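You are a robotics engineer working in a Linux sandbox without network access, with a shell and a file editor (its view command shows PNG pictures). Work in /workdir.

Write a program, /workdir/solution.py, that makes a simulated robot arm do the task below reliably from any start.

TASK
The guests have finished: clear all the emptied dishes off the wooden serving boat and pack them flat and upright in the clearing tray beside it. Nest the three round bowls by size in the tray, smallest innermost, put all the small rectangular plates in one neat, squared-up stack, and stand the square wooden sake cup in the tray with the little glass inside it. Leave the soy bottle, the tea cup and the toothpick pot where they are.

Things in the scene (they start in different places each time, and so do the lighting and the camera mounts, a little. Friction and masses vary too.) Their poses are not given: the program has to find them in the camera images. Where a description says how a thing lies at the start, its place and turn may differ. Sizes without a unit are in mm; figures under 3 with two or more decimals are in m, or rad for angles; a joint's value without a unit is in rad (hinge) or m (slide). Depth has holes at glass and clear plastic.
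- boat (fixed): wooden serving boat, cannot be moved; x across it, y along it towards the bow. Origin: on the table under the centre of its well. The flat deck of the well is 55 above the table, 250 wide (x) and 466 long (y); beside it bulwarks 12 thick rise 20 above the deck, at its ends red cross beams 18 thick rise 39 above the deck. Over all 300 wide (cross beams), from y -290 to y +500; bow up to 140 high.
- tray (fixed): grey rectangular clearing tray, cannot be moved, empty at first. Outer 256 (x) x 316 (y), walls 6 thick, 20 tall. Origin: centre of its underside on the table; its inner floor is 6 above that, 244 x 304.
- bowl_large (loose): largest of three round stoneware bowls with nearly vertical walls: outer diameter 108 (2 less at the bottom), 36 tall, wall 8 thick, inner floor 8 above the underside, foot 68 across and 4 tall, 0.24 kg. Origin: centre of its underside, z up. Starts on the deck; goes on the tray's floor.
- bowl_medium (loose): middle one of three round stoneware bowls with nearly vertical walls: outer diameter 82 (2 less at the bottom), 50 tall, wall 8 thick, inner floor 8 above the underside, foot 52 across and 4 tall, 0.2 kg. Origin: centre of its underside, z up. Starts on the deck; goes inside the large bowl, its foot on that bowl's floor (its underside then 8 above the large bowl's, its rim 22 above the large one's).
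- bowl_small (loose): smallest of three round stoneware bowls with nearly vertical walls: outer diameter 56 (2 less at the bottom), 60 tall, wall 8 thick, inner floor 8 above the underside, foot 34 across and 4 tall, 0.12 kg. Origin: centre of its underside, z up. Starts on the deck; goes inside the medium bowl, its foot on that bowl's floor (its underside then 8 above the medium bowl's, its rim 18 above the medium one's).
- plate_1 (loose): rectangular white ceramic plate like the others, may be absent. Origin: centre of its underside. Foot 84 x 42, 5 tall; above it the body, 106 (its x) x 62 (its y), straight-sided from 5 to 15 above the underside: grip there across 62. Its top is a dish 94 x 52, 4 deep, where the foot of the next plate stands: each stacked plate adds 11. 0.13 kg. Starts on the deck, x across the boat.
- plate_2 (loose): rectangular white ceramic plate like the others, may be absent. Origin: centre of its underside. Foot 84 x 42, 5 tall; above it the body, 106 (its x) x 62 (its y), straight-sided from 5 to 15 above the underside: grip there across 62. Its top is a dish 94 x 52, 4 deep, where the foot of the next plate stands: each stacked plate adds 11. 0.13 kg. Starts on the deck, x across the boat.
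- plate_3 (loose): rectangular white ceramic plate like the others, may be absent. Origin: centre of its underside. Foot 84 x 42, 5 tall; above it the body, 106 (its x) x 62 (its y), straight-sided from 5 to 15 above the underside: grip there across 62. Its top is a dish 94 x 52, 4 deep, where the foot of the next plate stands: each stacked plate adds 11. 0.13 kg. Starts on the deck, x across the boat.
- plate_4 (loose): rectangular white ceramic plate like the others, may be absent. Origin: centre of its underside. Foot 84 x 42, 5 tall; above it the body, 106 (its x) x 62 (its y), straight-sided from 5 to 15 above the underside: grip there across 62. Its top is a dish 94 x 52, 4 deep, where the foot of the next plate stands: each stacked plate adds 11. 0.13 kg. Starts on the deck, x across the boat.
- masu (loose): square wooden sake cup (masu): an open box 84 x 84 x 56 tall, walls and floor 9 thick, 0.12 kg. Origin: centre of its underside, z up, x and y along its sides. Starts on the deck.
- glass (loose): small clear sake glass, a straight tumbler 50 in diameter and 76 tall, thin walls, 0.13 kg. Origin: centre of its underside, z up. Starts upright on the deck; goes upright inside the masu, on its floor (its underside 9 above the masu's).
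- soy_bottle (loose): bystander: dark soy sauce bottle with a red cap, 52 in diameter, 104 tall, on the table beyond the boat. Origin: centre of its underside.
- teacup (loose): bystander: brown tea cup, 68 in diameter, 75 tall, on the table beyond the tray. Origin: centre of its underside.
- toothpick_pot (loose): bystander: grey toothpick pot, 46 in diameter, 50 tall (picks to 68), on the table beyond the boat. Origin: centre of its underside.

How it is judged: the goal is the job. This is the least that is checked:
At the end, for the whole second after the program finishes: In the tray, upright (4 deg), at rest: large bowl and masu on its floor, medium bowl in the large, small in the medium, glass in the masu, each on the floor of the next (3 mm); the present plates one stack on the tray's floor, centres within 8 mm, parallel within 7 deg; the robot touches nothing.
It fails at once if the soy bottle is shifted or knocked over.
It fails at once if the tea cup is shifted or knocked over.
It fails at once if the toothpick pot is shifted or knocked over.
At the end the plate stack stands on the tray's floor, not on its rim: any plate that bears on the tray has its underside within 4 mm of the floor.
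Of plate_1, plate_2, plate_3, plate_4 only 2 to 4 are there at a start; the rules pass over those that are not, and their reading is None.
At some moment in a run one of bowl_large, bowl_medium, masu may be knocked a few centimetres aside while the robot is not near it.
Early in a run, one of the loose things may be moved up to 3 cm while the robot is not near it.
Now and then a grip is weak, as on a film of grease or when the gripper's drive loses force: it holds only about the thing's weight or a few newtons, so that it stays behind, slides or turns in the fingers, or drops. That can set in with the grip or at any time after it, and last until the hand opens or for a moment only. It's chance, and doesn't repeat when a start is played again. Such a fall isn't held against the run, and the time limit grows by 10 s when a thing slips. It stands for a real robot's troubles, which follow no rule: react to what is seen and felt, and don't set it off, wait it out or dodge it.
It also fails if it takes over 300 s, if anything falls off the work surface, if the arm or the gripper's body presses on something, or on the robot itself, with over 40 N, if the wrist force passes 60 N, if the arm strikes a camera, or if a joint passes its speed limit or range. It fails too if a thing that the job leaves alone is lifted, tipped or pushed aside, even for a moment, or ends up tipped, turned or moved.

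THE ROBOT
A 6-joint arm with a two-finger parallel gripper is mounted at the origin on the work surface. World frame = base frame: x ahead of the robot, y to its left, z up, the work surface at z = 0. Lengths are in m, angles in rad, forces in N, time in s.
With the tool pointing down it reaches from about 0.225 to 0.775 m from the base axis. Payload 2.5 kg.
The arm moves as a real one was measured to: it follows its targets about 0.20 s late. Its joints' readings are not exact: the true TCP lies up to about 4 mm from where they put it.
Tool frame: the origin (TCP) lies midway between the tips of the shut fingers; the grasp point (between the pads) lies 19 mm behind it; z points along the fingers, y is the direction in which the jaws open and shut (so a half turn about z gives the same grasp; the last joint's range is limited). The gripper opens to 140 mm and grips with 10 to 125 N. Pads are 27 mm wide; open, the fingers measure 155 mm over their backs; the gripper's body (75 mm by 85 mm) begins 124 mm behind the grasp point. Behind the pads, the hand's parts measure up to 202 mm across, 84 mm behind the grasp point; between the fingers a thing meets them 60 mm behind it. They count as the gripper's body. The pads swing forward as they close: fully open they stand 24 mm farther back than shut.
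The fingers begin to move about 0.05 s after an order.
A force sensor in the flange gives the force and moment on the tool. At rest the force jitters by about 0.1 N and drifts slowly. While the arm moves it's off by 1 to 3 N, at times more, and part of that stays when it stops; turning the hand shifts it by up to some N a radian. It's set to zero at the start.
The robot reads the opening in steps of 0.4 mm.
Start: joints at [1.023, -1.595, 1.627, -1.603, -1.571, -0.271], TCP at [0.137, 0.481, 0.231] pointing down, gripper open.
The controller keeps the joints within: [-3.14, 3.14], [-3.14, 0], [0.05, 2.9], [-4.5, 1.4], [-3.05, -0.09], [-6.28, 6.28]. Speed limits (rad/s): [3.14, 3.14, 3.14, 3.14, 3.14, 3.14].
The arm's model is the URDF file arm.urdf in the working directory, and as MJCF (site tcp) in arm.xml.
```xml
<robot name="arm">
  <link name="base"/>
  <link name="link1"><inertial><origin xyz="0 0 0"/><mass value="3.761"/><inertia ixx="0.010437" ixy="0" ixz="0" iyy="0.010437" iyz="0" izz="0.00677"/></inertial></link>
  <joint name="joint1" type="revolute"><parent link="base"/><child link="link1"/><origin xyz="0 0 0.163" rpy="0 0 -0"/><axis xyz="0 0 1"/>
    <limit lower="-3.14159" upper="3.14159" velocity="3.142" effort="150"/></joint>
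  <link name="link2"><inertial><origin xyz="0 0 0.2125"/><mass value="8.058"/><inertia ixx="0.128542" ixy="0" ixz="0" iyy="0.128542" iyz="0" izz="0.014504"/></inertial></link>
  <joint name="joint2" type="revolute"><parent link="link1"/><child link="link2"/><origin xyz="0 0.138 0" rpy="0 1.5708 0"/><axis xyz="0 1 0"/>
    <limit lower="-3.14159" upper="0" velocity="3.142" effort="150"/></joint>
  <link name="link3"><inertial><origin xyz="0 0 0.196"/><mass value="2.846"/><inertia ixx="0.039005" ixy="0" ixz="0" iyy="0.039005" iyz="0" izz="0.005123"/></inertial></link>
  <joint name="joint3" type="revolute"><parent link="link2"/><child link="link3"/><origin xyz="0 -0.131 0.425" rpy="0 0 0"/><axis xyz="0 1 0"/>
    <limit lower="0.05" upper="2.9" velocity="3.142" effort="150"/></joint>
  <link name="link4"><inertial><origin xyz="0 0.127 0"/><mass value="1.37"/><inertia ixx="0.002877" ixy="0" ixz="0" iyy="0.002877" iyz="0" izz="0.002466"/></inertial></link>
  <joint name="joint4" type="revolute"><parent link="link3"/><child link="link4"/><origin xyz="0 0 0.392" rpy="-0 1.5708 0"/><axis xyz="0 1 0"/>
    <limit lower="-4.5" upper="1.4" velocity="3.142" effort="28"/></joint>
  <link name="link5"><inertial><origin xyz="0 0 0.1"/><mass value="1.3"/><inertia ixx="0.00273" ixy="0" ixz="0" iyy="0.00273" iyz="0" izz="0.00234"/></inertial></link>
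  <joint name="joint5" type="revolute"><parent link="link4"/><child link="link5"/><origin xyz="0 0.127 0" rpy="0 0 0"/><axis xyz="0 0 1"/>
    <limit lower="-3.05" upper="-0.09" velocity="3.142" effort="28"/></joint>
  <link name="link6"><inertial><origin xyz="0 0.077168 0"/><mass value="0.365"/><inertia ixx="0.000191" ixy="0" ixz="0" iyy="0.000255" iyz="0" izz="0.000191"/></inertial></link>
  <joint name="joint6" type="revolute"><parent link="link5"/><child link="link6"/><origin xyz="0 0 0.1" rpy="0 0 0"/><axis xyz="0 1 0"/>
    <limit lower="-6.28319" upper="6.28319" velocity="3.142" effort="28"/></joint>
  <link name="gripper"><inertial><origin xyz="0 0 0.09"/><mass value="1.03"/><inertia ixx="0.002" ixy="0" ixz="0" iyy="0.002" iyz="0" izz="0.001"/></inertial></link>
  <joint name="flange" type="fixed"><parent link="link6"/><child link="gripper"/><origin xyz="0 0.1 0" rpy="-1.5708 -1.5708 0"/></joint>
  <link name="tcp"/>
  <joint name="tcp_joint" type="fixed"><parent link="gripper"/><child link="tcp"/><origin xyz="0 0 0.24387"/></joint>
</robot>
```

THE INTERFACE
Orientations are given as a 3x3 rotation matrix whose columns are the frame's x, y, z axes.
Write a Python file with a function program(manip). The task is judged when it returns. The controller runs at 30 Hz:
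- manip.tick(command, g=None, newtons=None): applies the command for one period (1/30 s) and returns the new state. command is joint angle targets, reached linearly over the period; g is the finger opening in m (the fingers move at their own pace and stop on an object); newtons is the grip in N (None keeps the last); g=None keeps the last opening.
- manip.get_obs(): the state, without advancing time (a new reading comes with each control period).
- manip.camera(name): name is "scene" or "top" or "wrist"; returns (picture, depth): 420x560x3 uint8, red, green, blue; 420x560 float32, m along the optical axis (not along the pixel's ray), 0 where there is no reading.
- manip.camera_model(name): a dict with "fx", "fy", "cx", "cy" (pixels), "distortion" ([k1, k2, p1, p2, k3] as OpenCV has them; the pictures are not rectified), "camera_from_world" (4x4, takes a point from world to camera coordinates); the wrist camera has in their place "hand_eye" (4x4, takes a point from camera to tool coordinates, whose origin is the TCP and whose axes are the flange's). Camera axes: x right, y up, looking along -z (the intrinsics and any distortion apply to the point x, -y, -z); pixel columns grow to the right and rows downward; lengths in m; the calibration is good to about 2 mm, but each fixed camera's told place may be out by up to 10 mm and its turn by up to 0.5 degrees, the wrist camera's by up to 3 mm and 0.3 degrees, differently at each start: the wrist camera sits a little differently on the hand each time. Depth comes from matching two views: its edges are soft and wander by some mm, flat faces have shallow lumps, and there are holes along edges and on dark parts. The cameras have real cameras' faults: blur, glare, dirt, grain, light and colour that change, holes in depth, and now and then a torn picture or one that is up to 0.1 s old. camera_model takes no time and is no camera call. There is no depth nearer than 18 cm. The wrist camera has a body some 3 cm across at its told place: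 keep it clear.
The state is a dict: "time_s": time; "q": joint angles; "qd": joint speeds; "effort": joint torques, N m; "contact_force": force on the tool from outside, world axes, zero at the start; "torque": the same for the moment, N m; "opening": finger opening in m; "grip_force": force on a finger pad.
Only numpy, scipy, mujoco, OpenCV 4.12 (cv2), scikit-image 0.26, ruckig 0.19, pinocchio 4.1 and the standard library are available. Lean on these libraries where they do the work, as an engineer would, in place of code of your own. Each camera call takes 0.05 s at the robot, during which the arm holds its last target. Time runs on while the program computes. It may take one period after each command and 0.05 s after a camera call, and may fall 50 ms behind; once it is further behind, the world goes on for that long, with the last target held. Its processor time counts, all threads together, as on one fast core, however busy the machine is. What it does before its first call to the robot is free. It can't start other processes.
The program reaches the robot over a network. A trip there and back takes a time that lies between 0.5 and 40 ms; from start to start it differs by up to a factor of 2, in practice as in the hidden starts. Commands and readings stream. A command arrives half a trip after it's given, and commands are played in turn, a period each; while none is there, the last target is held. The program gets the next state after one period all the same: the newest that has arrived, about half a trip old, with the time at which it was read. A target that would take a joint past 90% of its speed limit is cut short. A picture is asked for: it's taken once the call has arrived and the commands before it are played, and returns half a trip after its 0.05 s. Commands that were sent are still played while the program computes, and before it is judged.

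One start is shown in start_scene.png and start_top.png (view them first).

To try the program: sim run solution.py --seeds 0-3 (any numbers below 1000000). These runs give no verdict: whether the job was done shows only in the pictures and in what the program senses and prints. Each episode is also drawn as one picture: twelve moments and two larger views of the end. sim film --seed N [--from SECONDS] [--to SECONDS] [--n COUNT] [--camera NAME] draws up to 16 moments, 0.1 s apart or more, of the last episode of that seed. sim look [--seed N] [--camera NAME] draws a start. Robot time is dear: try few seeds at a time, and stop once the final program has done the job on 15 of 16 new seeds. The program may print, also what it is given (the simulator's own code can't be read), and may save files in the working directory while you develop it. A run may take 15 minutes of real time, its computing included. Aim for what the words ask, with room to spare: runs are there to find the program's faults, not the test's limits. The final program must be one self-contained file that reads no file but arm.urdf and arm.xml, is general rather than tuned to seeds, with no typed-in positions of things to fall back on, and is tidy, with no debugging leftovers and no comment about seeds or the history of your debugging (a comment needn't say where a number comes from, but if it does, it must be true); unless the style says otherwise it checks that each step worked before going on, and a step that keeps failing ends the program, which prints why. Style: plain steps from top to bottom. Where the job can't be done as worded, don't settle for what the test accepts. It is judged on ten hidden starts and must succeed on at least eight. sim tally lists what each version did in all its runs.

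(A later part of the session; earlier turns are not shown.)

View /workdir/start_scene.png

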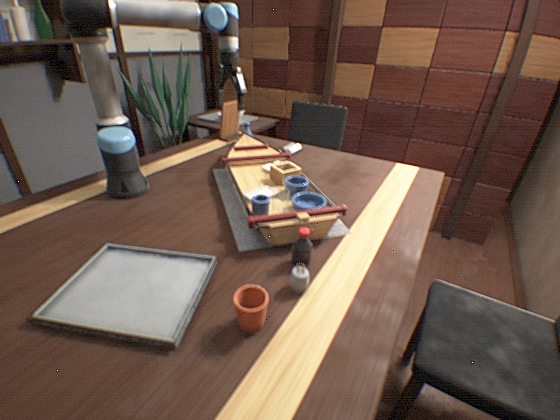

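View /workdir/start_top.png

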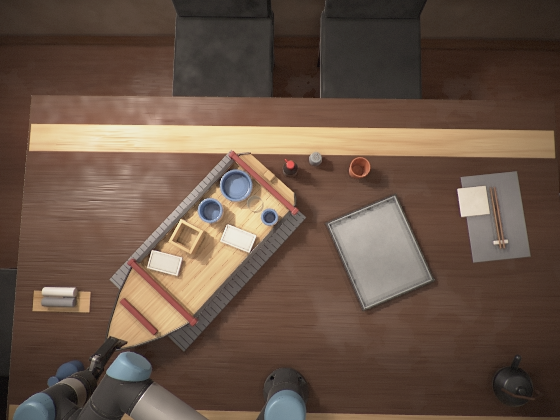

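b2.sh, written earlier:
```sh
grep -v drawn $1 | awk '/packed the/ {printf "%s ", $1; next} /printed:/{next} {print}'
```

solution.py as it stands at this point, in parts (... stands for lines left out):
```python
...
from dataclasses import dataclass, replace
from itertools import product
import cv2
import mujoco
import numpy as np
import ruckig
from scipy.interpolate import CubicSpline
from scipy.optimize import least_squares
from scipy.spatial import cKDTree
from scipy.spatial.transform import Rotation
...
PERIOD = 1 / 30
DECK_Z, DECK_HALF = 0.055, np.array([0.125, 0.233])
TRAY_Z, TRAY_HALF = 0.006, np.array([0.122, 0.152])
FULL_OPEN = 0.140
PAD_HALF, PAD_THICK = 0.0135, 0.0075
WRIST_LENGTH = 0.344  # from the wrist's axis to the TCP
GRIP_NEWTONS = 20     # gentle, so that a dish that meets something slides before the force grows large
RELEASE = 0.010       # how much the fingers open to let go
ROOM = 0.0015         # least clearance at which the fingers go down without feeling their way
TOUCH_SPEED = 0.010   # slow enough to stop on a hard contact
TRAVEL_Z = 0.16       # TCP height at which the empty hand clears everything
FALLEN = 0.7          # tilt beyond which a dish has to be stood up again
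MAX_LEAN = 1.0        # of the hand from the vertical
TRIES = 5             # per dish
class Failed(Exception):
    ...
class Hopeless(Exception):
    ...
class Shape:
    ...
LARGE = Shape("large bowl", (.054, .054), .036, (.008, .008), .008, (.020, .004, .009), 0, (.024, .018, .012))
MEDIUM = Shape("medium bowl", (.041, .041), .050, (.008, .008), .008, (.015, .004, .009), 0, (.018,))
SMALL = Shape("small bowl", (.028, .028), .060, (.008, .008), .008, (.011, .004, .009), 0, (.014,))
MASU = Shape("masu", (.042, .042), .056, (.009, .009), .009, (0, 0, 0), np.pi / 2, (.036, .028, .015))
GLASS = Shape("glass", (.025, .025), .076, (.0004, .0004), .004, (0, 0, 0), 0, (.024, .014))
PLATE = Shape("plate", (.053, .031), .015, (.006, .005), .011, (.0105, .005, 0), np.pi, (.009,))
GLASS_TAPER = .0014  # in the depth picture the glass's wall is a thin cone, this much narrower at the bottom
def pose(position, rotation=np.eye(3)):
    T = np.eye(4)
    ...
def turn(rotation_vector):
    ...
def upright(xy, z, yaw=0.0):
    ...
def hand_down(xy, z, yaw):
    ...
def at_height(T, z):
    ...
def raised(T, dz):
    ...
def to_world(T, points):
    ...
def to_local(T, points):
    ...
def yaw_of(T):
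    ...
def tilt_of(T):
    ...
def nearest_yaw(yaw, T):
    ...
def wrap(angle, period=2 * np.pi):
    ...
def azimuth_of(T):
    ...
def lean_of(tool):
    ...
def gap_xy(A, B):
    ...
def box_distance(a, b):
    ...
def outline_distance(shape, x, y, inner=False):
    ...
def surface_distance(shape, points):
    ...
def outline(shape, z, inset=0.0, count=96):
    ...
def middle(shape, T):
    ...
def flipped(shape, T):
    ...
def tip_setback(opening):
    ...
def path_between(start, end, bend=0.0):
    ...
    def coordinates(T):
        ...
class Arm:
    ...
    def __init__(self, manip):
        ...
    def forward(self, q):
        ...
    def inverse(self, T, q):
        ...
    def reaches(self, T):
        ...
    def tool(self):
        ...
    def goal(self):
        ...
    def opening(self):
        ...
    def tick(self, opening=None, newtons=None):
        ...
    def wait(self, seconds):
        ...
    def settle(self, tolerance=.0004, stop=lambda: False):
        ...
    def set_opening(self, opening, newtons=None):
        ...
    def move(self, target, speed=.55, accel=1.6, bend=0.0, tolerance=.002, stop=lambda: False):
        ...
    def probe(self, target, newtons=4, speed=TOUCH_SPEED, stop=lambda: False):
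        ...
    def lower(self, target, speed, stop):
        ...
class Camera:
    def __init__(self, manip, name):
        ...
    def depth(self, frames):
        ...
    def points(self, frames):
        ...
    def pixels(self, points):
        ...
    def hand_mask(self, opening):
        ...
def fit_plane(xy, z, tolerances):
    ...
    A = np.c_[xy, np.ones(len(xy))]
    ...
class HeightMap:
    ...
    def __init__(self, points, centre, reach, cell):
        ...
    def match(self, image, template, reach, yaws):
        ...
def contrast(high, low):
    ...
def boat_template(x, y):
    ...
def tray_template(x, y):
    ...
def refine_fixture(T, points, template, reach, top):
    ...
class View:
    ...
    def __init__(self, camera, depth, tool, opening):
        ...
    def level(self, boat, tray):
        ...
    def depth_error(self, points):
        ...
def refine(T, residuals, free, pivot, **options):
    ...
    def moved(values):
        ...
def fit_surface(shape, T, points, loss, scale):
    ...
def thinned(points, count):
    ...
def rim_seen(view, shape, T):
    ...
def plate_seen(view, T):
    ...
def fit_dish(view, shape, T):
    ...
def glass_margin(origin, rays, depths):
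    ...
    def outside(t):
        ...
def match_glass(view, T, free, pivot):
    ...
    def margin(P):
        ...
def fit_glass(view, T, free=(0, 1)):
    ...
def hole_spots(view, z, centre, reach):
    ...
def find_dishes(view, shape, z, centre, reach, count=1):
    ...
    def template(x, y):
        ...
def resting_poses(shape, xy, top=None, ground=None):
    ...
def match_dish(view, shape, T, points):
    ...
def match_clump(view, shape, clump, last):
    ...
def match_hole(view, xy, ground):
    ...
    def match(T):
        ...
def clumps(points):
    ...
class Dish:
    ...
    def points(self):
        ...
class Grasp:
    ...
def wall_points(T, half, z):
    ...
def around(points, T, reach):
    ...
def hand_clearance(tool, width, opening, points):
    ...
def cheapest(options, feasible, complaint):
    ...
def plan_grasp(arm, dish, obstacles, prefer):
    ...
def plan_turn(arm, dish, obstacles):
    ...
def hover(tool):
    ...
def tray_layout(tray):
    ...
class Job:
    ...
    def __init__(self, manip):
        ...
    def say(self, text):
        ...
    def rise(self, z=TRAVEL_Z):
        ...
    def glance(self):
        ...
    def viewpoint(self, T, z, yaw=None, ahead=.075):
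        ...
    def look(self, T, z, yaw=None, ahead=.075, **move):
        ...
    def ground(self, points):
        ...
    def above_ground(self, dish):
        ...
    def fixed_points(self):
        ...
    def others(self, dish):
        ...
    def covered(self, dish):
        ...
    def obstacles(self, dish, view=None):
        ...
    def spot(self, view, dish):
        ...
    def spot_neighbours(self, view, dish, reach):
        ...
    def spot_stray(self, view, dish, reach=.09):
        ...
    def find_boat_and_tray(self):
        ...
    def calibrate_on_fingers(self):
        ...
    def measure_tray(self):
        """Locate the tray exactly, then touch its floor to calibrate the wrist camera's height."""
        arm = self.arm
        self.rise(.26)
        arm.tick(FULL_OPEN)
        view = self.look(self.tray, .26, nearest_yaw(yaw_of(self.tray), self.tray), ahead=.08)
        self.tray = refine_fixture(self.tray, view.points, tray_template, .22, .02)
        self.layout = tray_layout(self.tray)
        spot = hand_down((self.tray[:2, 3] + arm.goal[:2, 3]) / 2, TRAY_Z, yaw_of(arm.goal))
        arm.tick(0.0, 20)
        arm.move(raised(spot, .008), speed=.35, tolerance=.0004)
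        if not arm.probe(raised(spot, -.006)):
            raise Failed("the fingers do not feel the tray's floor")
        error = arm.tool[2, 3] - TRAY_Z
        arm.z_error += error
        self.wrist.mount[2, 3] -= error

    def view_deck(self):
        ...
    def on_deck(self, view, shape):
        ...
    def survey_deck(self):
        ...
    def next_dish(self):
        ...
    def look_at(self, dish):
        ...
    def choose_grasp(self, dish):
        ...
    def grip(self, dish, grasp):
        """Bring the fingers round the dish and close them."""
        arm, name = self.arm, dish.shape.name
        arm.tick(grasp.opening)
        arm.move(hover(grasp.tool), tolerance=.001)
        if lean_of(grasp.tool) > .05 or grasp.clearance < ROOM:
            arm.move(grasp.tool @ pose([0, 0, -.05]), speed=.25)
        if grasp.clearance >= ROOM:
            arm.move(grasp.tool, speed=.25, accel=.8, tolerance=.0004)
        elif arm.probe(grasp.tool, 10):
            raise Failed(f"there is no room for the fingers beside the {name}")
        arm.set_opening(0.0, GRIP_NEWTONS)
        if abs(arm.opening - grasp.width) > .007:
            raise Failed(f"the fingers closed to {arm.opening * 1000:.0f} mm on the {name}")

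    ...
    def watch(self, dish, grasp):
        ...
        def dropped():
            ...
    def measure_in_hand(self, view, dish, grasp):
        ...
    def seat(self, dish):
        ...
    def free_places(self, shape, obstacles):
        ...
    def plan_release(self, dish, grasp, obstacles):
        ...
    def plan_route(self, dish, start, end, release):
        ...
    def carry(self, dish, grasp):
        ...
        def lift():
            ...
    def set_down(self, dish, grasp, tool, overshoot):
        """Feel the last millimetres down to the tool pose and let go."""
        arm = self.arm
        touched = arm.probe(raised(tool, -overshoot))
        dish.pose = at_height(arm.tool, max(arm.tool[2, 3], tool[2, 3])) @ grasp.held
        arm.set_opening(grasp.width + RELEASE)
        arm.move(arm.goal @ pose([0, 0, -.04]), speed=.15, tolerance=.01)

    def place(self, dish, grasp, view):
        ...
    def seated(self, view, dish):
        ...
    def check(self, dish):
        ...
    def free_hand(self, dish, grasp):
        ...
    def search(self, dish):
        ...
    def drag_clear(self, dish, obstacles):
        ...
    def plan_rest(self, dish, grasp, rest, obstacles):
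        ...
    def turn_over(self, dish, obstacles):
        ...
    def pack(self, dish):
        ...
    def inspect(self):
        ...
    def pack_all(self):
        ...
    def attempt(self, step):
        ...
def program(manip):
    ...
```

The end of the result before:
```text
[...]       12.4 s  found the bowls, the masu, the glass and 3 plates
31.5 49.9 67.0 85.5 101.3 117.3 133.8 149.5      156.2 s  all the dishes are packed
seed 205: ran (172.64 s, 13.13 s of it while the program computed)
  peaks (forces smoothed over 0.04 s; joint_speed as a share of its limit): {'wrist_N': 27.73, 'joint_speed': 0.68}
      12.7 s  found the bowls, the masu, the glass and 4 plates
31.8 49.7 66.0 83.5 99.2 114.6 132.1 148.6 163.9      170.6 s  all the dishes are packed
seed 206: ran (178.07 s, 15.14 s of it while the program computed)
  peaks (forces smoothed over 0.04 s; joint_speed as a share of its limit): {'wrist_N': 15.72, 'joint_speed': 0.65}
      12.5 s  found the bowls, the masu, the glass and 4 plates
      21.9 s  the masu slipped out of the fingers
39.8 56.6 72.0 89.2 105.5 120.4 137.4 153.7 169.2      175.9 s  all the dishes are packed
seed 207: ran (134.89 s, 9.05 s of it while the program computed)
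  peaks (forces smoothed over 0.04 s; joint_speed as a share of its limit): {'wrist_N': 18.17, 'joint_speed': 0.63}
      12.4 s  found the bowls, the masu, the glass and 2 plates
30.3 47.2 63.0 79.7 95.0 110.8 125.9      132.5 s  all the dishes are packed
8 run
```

```bash
cd /workdir; sim run solution.py --seeds 208-215 > f3.txt; sh b2.sh f3.txt; python3 - <<'E'
import re,cv2,numpy as np
fs=re.findall(r'seed (\d+) drawn, picture: (\S+)',open('f2.txt').read()+open('f3.txt').read())
for k,part in enumerate((fs[:8],fs[8:])):
    ims=[]
    for s,f in part:
        im=cv2.imread(f)[675:]; t=np.hstack([im[:330,:600],im[80:410,680:1120]]); cv2.putText(t,s,(10,60),0,1,(0,255,255),2); ims.append(t)
    cv2.imwrite(f'end{k}.png',np.vstack([np.hstack(ims[i:i+2]) for i in range(0,8,2)]))
E
```

View /workdir/end0.png

View /workdir/end1.png

```text
seed 208: ran (175.32 s, 13.19 s of it while the program computed)
  peaks (forces smoothed over 0.04 s; joint_speed as a share of its limit): {'wrist_N': 18.21, 'joint_speed': 0.61}
      12.2 s  found the bowls, the masu, the glass and 4 plates
29.6 46.8 62.4 80.2 95.0 110.8      116.2 s  the plate slipped out of the fingers
134.3 150.5 166.7      173.1 s  all the dishes are packed
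seed 209: ran (154.99 s, 11.08 s of it while the program computed)
  peaks (forces smoothed over 0.04 s; joint_speed as a share of its limit): {'wrist_N': 29.66, 'joint_speed': 0.6}
      12.6 s  found the bowls, the masu, the glass and 3 plates
32.5 49.8 64.6 81.3 97.3 112.5 129.9 146.3      152.9 s  all the dishes are packed
seed 210: ran (140.97 s, 7.6 s of it while the program computed)
  peaks (forces smoothed over 0.04 s; joint_speed as a share of its limit): {'wrist_N': 19.7, 'joint_speed': 0.69}
      12.3 s  found the bowls, the masu, the glass and 2 plates
30.8 48.6 66.2 83.3 99.9 116.1 132.0      138.8 s  all the dishes are packed
seed 211: ran (171.32 s, 12.58 s of it while the program computed)
  peaks (forces smoothed over 0.04 s; joint_speed as a share of its limit): {'wrist_N': 14.59, 'joint_speed': 0.58}
      12.7 s  found the bowls, the masu, the glass and 4 plates
31.5 48.8 65.4 82.2 97.8 113.5 130.3 146.6 162.0      168.9 s  all the dishes are packed
seed 212: ran (138.77 s, 8.92 s of it while the program computed)
  peaks (forces smoothed over 0.04 s; joint_speed as a share of its limit): {'wrist_N': 22.94, 'joint_speed': 0.69}
      12.9 s  found the bowls, the masu, the glass and 2 plates
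32.6 50.1 65.0 81.7 97.7 113.6 130.1      136.7 s  all the dishes are packed
seed 213: ran (135.59 s, 9.7 s of it while the program computed)
  peaks (forces smoothed over 0.04 s; joint_speed as a share of its limit): {'wrist_N': 24.86, 'joint_speed': 0.51}
      12.4 s  found the bowls, the masu, the glass and 2 plates
31.6 48.2 64.0 80.7 96.5 111.0 126.8      133.2 s  all the dishes are packed
seed 214: ran (141.92 s, 7.87 s of it while the program computed)
  peaks (forces smoothed over 0.04 s; joint_speed as a share of its limit): {'wrist_N': 18.39, 'joint_speed': 0.45}
      12.4 s  found the bowls, the masu, the glass and 2 plates
30.3 48.0 64.2 82.0 98.3 114.9 131.0      139.6 s  all the dishes are packed
seed 215: ran (159.58 s, 10.12 s of it while the program computed)
  peaks (forces smoothed over 0.04 s; joint_speed as a share of its limit): {'wrist_N': 23.06, 'joint_speed': 0.44}
      12.8 s  found the bowls, the masu, the glass and 3 plates
32.3 50.6 66.3 84.1 100.2 117.2 133.9 150.3      157.3 s  all the dishes are packed
8 run
```

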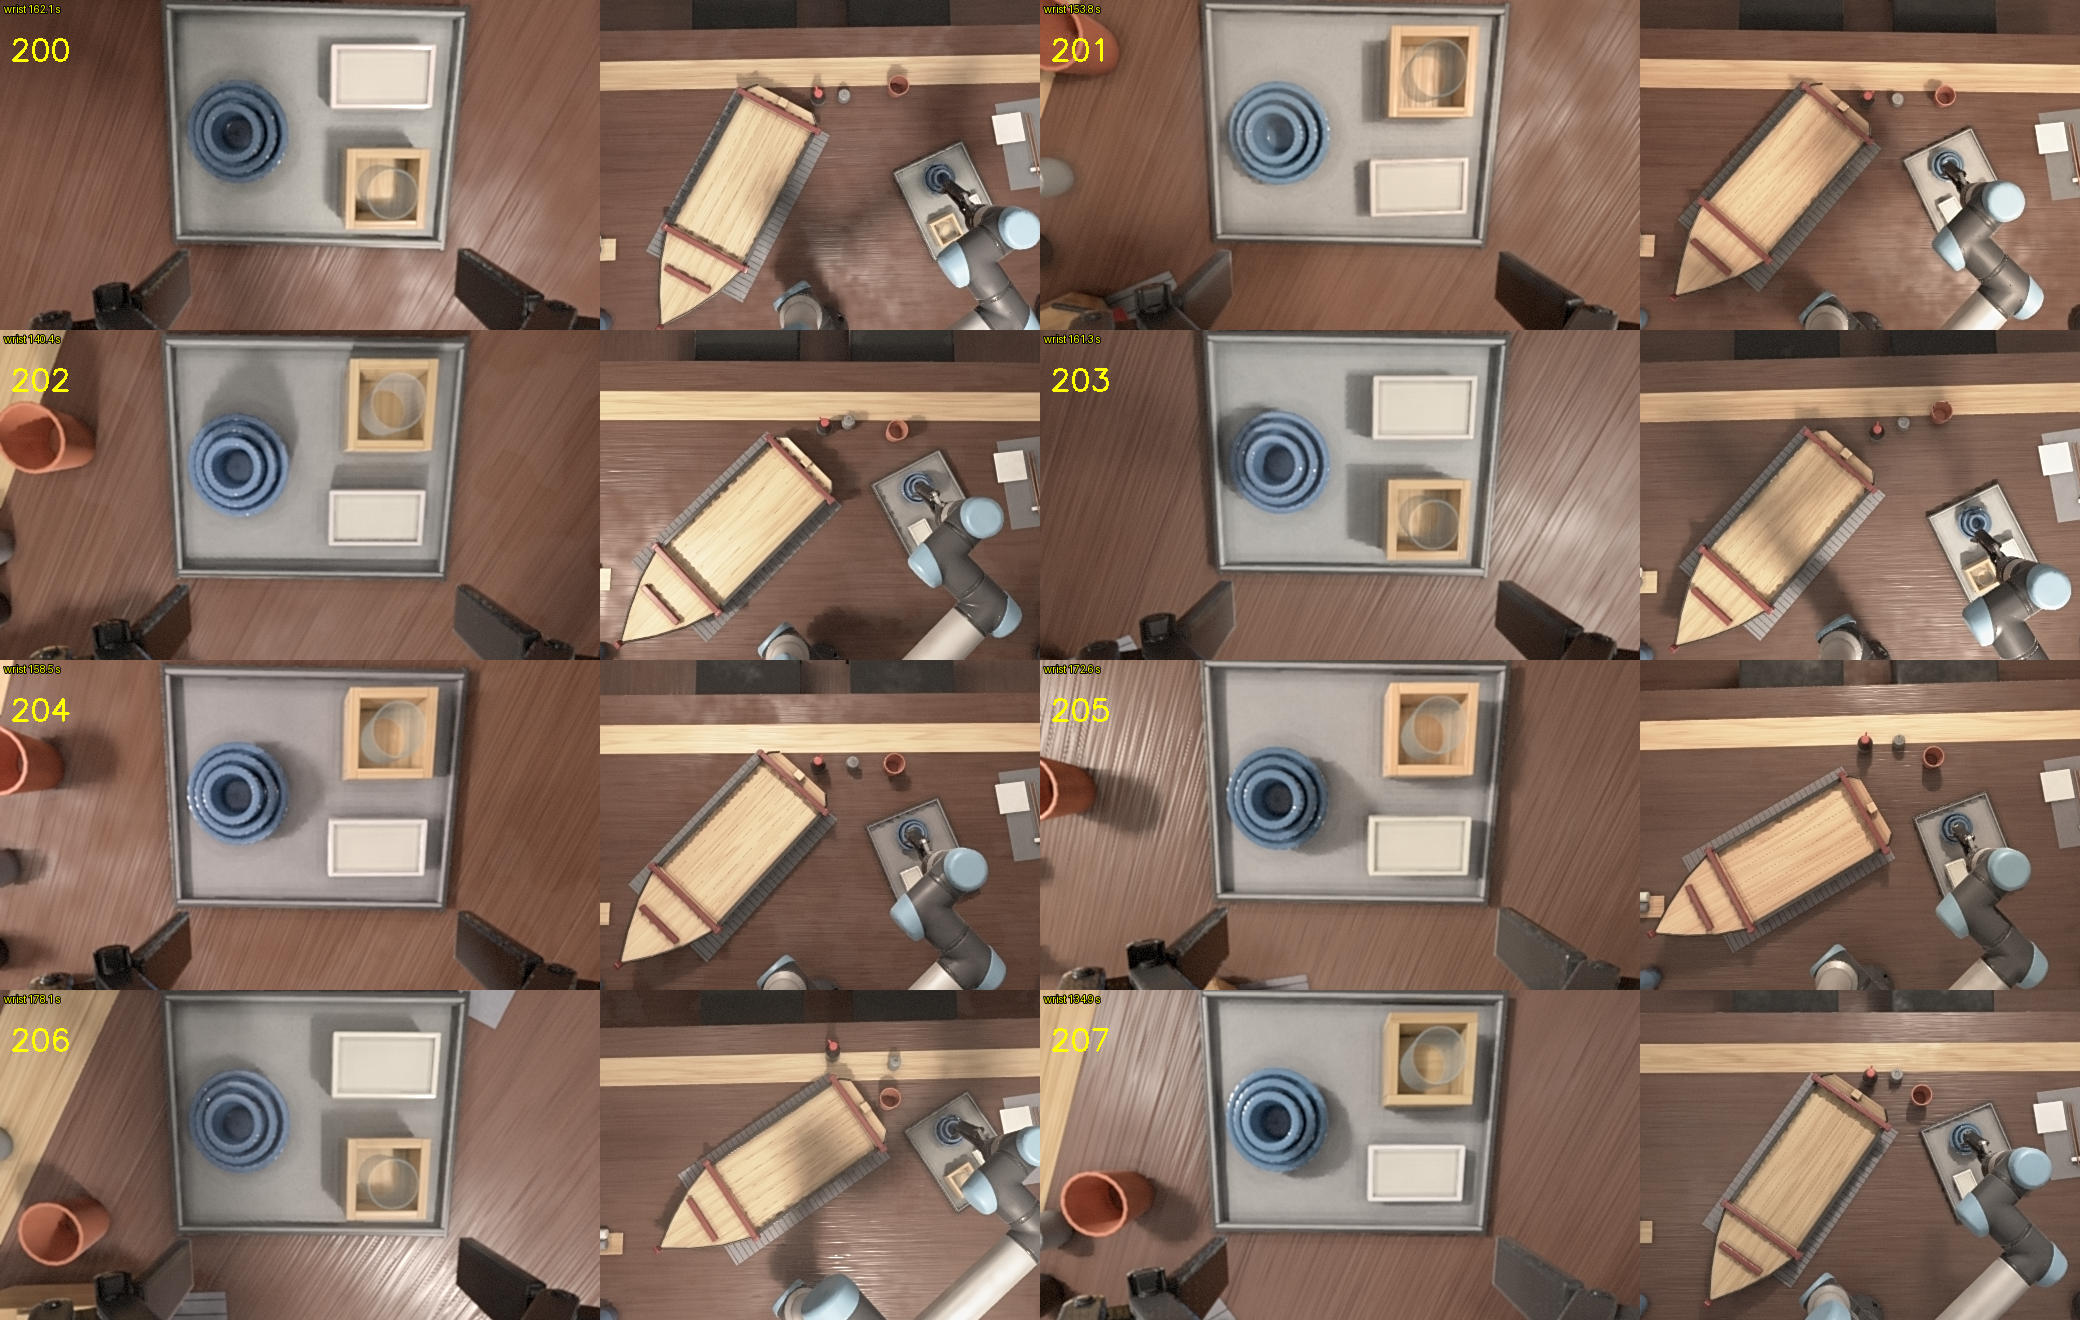

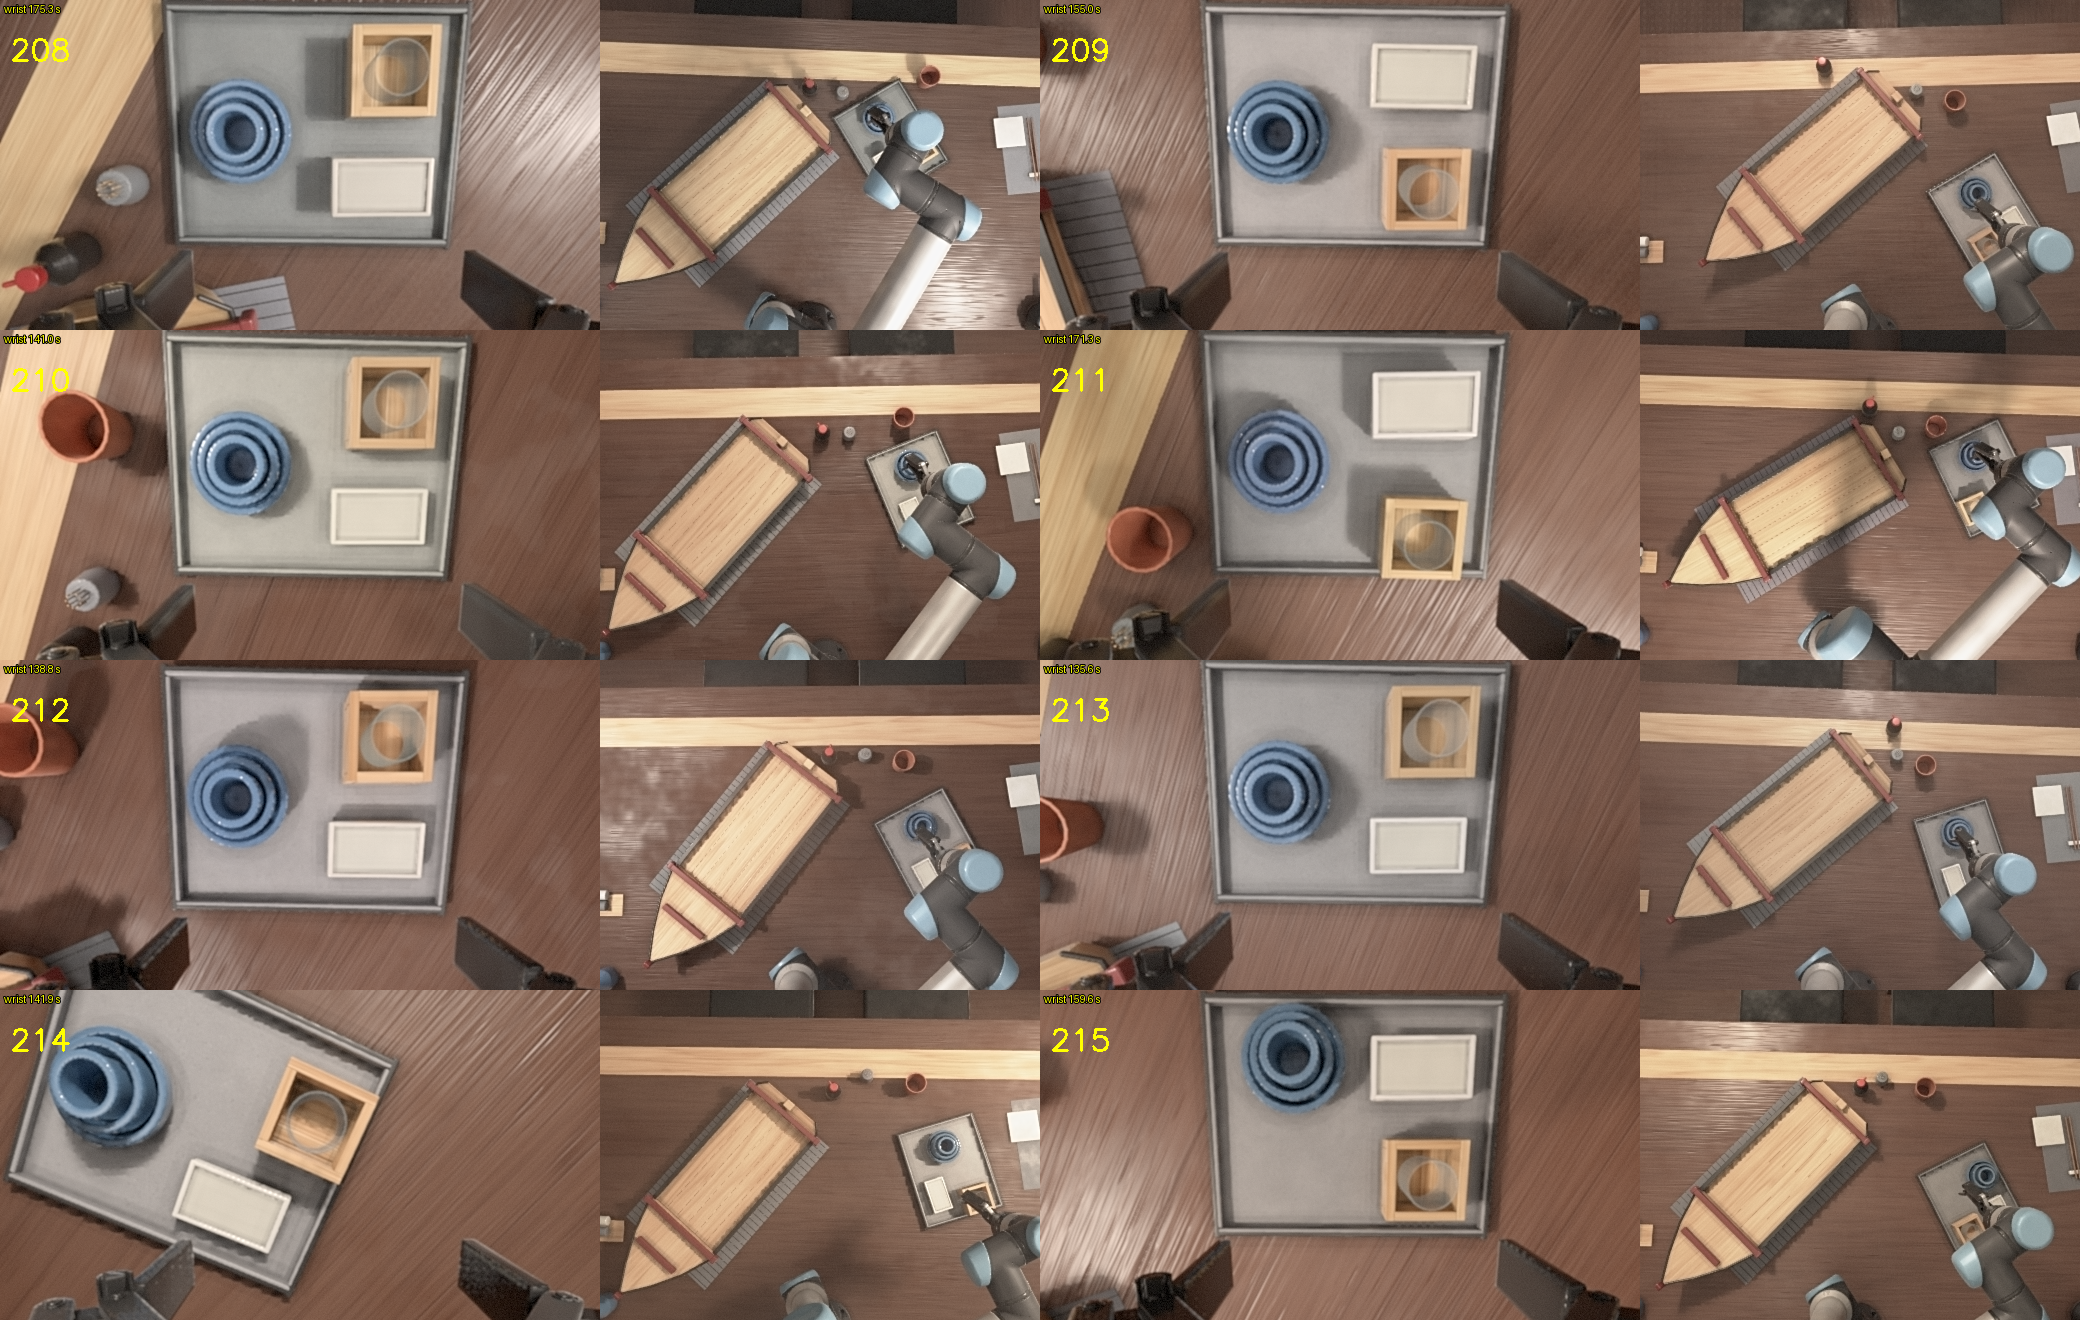

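```bash
cd /workdir; sim tally | tail -8; grep -nEi 'debug|seed|pickle|open\(' solution.py; python3 -m pyflakes solution.py 2>/dev/null; awk 'length>120' solution.py; tail -85 solution.py; rm -rf data __pycache__
```

```text
version 11, drop.py: 2 runs, on seeds 6,9; peak wrist force 31 N, highest fall 69 mm, largest shift of a thing to be left alone 20 mm
version 12, drop.py: 2 runs, on seeds 3,9; peak wrist force 25 N, highest fall 79 mm, largest shift of a thing to be left alone 0 mm
version 13, drop2.py: 2 runs, on seeds 10,12; peak wrist force 59 N, highest fall 91 mm, largest shift of a thing to be left alone 0 mm
version 14, drop.py: 2 runs, on seeds 3,9; peak wrist force 30 N, highest fall 58 mm, largest shift of a thing to be left alone 0 mm
version 15, drop.py: 1 runs, on seeds 4; peak wrist force 22 N, highest fall 7 mm, largest shift of a thing to be left alone 0 mm
version 16, solution.py: 8 runs, on seeds 100-107; peak wrist force 30 N, highest fall 31 mm, largest shift of a thing to be left alone 0 mm
version 17, drop.py: 2 runs, on seeds 100,103; peak wrist force 20 N, highest fall 0 mm, largest shift of a thing to be left alone 0 mm
version 18, solution.py as it stands: 16 runs, on seeds 200-215; peak wrist force 32 N, highest fall 0 mm, largest shift of a thing to be left alone 0 mm
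solution.py:1137:9: local variable 'touched' is assigned to but never used
            if tilt_of(T) > FALLEN and dish.shape is not PLATE:  # the next turn begins with the hand leaning towards its mouth
        grasp, rest = plan_turn(arm, dish, obstacles)
        tool, dropped = self.plan_rest(dish, grasp, rest, obstacles), self.watch(dish, grasp)
        self.grip(dish, grasp)
        height = .2 if max(self.ground(np.linspace(grasp.tool[:3, 3], tool[:3, 3], 20))) > .03 else TRAVEL_Z
        for target in (grasp.tool, tool):
            arm.move(at_height(target, height), speed=.25, accel=.8, stop=dropped)
        arm.lower(raised(tool, .012), .2, dropped)
        self.set_down(dish, grasp, tool, .008)
        dish.pose = tool @ grasp.held
        dish.turns += 1
        self.say(f"turned the {dish.shape.name}")
        if dish.shape is PLATE:
            self.search(dish)

    # ---- the whole

    def pack(self, dish):
        """Bring one dish to its place; after a mishap, find it again and start over."""
        for _ in range(TRIES):
            in_hand = None
            try:
                grasp = self.choose_grasp(dish)
                self.grip(dish, grasp)
                in_hand = grasp
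                view = self.carry(dish, grasp)
                self.place(dish, grasp, view)
                in_hand = None
                self.check(dish)
                dish.packed = True
                self.say(f"packed the {dish.shape.name}")
                return
            except Failed as why:
                self.say(why)
                self.free_hand(dish, in_hand)
                self.search(dish)
        raise Hopeless(f"the {dish.shape.name} could not be packed in {TRIES} tries")

    def inspect(self):
        """Look the deck and the tray over; whatever is not in its place is marked to be packed."""
        for view in self.view_deck():
            for T in self.on_deck(view, PLATE):
                if all(gap_xy(T, dish.pose) > .05 for dish in self.dishes):
                    self.dishes.append(Dish(PLATE, T))
        view = self.look(self.tray, .25, nearest_yaw(yaw_of(self.tray), self.tray))
        for dish in self.dishes:
            if not dish.packed or self.covered(dish):
                continue
            lower = dish.base if dish.shape is PLATE else None
            if lower and self.spot(view, dish):  # the stack hides its lower plates, and moves as one
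                lower.pose = at_height(dish.pose, lower.pose[2, 3])
            if not (self.seated(view, dish) or self.seated(self.look(dish.pose, .2), dish)):
                if any(other.base is dish for other in self.dishes):
                    raise Hopeless(f"the {dish.shape.name} has been upset with other dishes in it")
                dish.packed = False

    def pack_all(self):
        """Pack whatever is not yet packed, then inspect the result."""
        while not all(dish.packed for dish in self.dishes):
            self.pack(self.next_dish())
        self.inspect()
        for dish in self.dishes:
            if not dish.packed:
                raise Failed(f"the {dish.shape.name} is not in its place")

    def attempt(self, step):
        """Do the step, up to three times if it fails."""
        for _ in range(3):
            try:
                return step()
            except Failed as why:
                self.say(why)
        raise Hopeless(f"{step.__name__} keeps failing")


def program(manip):
    job = Job(manip)
    try:
        job.attempt(job.find_boat_and_tray)
        job.attempt(job.calibrate_on_fingers)
        job.attempt(job.measure_tray)
        job.attempt(job.survey_deck)
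        job.attempt(job.pack_all)
        job.say("all the dishes are packed")
    except Hopeless as why:
        job.say(f"stopped: {why}")
```

```bash
cd /workdir; sim tally | head -12; cp solution.py /tmp/tested.py; python3 - <<'E'
exec(open('ed.py').read())
sub('solution.py',"touched = arm.probe(","arm.probe(",
"            if tilt_of(T) > FALLEN and dish.shape is not PLATE:  # the next turn begins with the hand leaning towards its mouth\n",
"            if tilt_of(T) > FALLEN and dish.shape is not PLATE:\n                # The next turn begins with the hand leaning towards the dish's mouth.\n")
E
diff /tmp/tested.py solution.py; python3 -m pyflakes solution.py; sim run solution.py --seeds 216 | grep -v 'packed the'; sim tally | tail -2; sim film --seed 216 --from 0 --to 400 --n 2 --camera top
```

```text
versions 1-6: 13 runs
version 7, drop.py: 2 runs, on seeds 3,6; peak wrist force 21 N, highest fall 47 mm, largest shift of a thing to be left alone 0 mm
version 8, dev.py: 8 runs, on seeds 3,6-12; peak wrist force 27 N, highest fall 0 mm, largest shift of a thing to be left alone 0 mm
version 9, drop.py: 1 runs, on seeds 6; peak wrist force 21 N, highest fall 39 mm, largest shift of a thing to be left alone 0 mm
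version 10, drop.py: 2 runs, on seeds 6,9; peak wrist force 25 N, highest fall 86 mm, largest shift of a thing to be left alone 0 mm
version 11, drop.py: 2 runs, on seeds 6,9; peak wrist force 31 N, highest fall 69 mm, largest shift of a thing to be left alone 20 mm
version 12, drop.py: 2 runs, on seeds 3,9; peak wrist force 25 N, highest fall 79 mm, largest shift of a thing to be left alone 0 mm
version 13, drop2.py: 2 runs, on seeds 10,12; peak wrist force 59 N, highest fall 91 mm, largest shift of a thing to be left alone 0 mm
version 14, drop.py: 2 runs, on seeds 3,9; peak wrist force 30 N, highest fall 58 mm, largest shift of a thing to be left alone 0 mm
version 15, drop.py: 1 runs, on seeds 4; peak wrist force 22 N, highest fall 7 mm, largest shift of a thing to be left alone 0 mm
version 16, solution.py: 8 runs, on seeds 100-107; peak wrist force 30 N, highest fall 31 mm, largest shift of a thing to be left alone 0 mm
version 17, drop.py: 2 runs, on seeds 100,103; peak wrist force 20 N, highest fall 0 mm, largest shift of a thing to be left alone 0 mm
1137c1137
<         touched = arm.probe(raised(tool, -overshoot))
---
>         arm.probe(raised(tool, -overshoot))
1245c1245,1246
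<             if tilt_of(T) > FALLEN and dish.shape is not PLATE:  # the next turn begins with the hand leaning towards its mouth
---
>             if tilt_of(T) > FALLEN and dish.shape is not PLATE:
>                 # The next turn begins with the hand leaning towards the dish's mouth.
seed 216: ran (165.88 s, 10.73 s of it while the program computed)
  peaks (forces smoothed over 0.04 s; joint_speed as a share of its limit): {'wrist_N': 28.05, 'joint_speed': 0.69}
  printed:
      11.9 s  found the bowls, the masu, the glass and 4 plates
     163.8 s  all the dishes are packed
seed 216 drawn, picture: /workdir/pics/film_62_216.png
1 run
version 18, solution.py: 16 runs, on seeds 200-215; peak wrist force 32 N, highest fall 0 mm, largest shift of a thing to be left alone 0 mm
version 19, solution.py as it stands: 1 runs, on seeds 216; peak wrist force 28 N, highest fall 0 mm, largest shift of a thing to be left alone 0 mm
picture: /workdir/pics/part_5_216.png
```

View /workdir/pics/film_62_216.png

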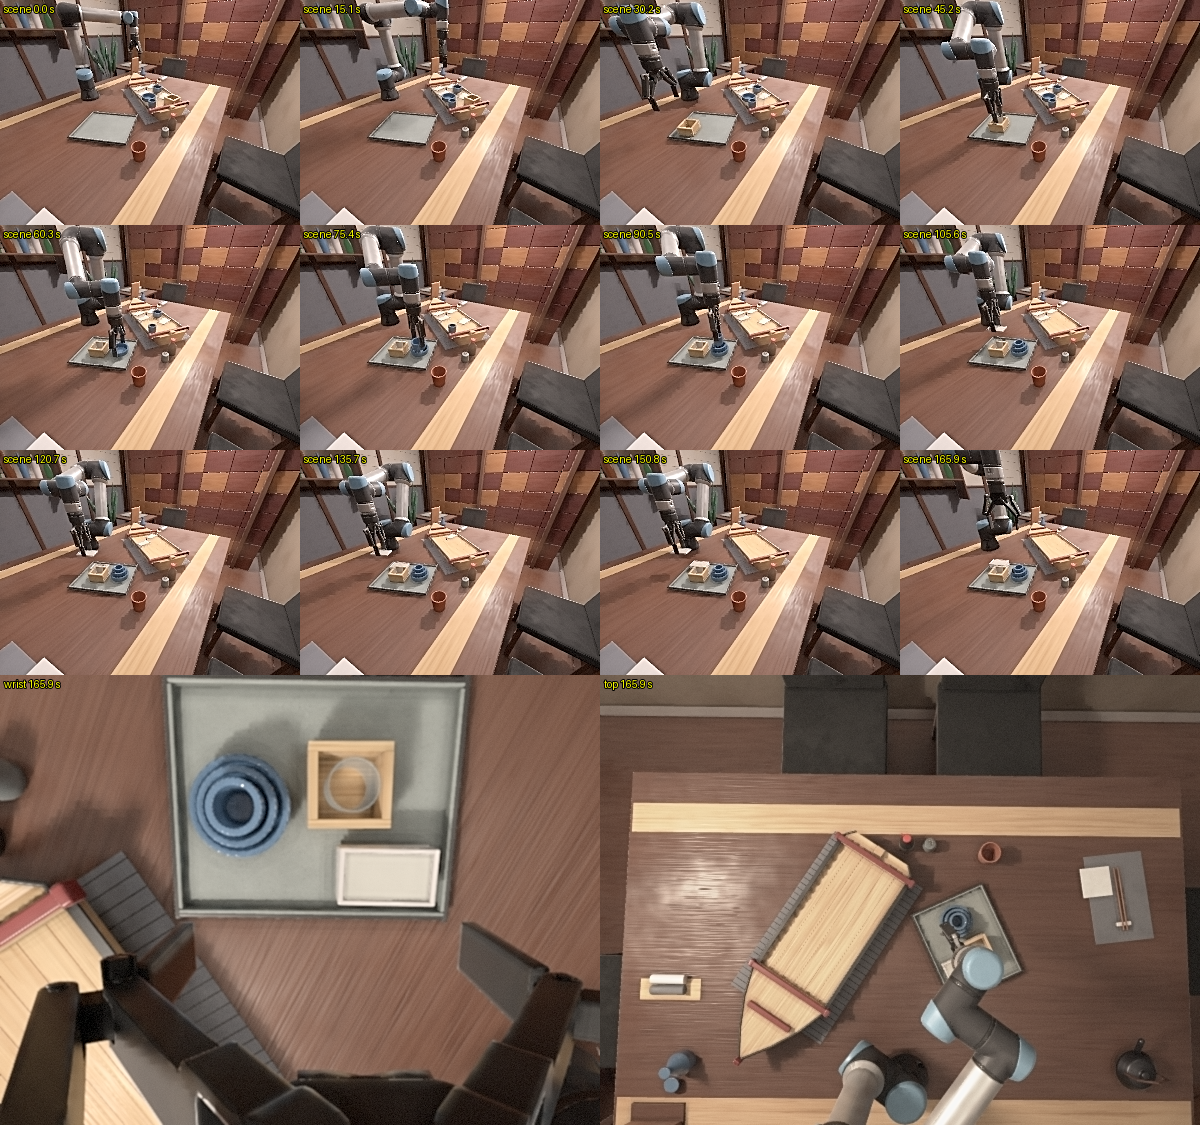

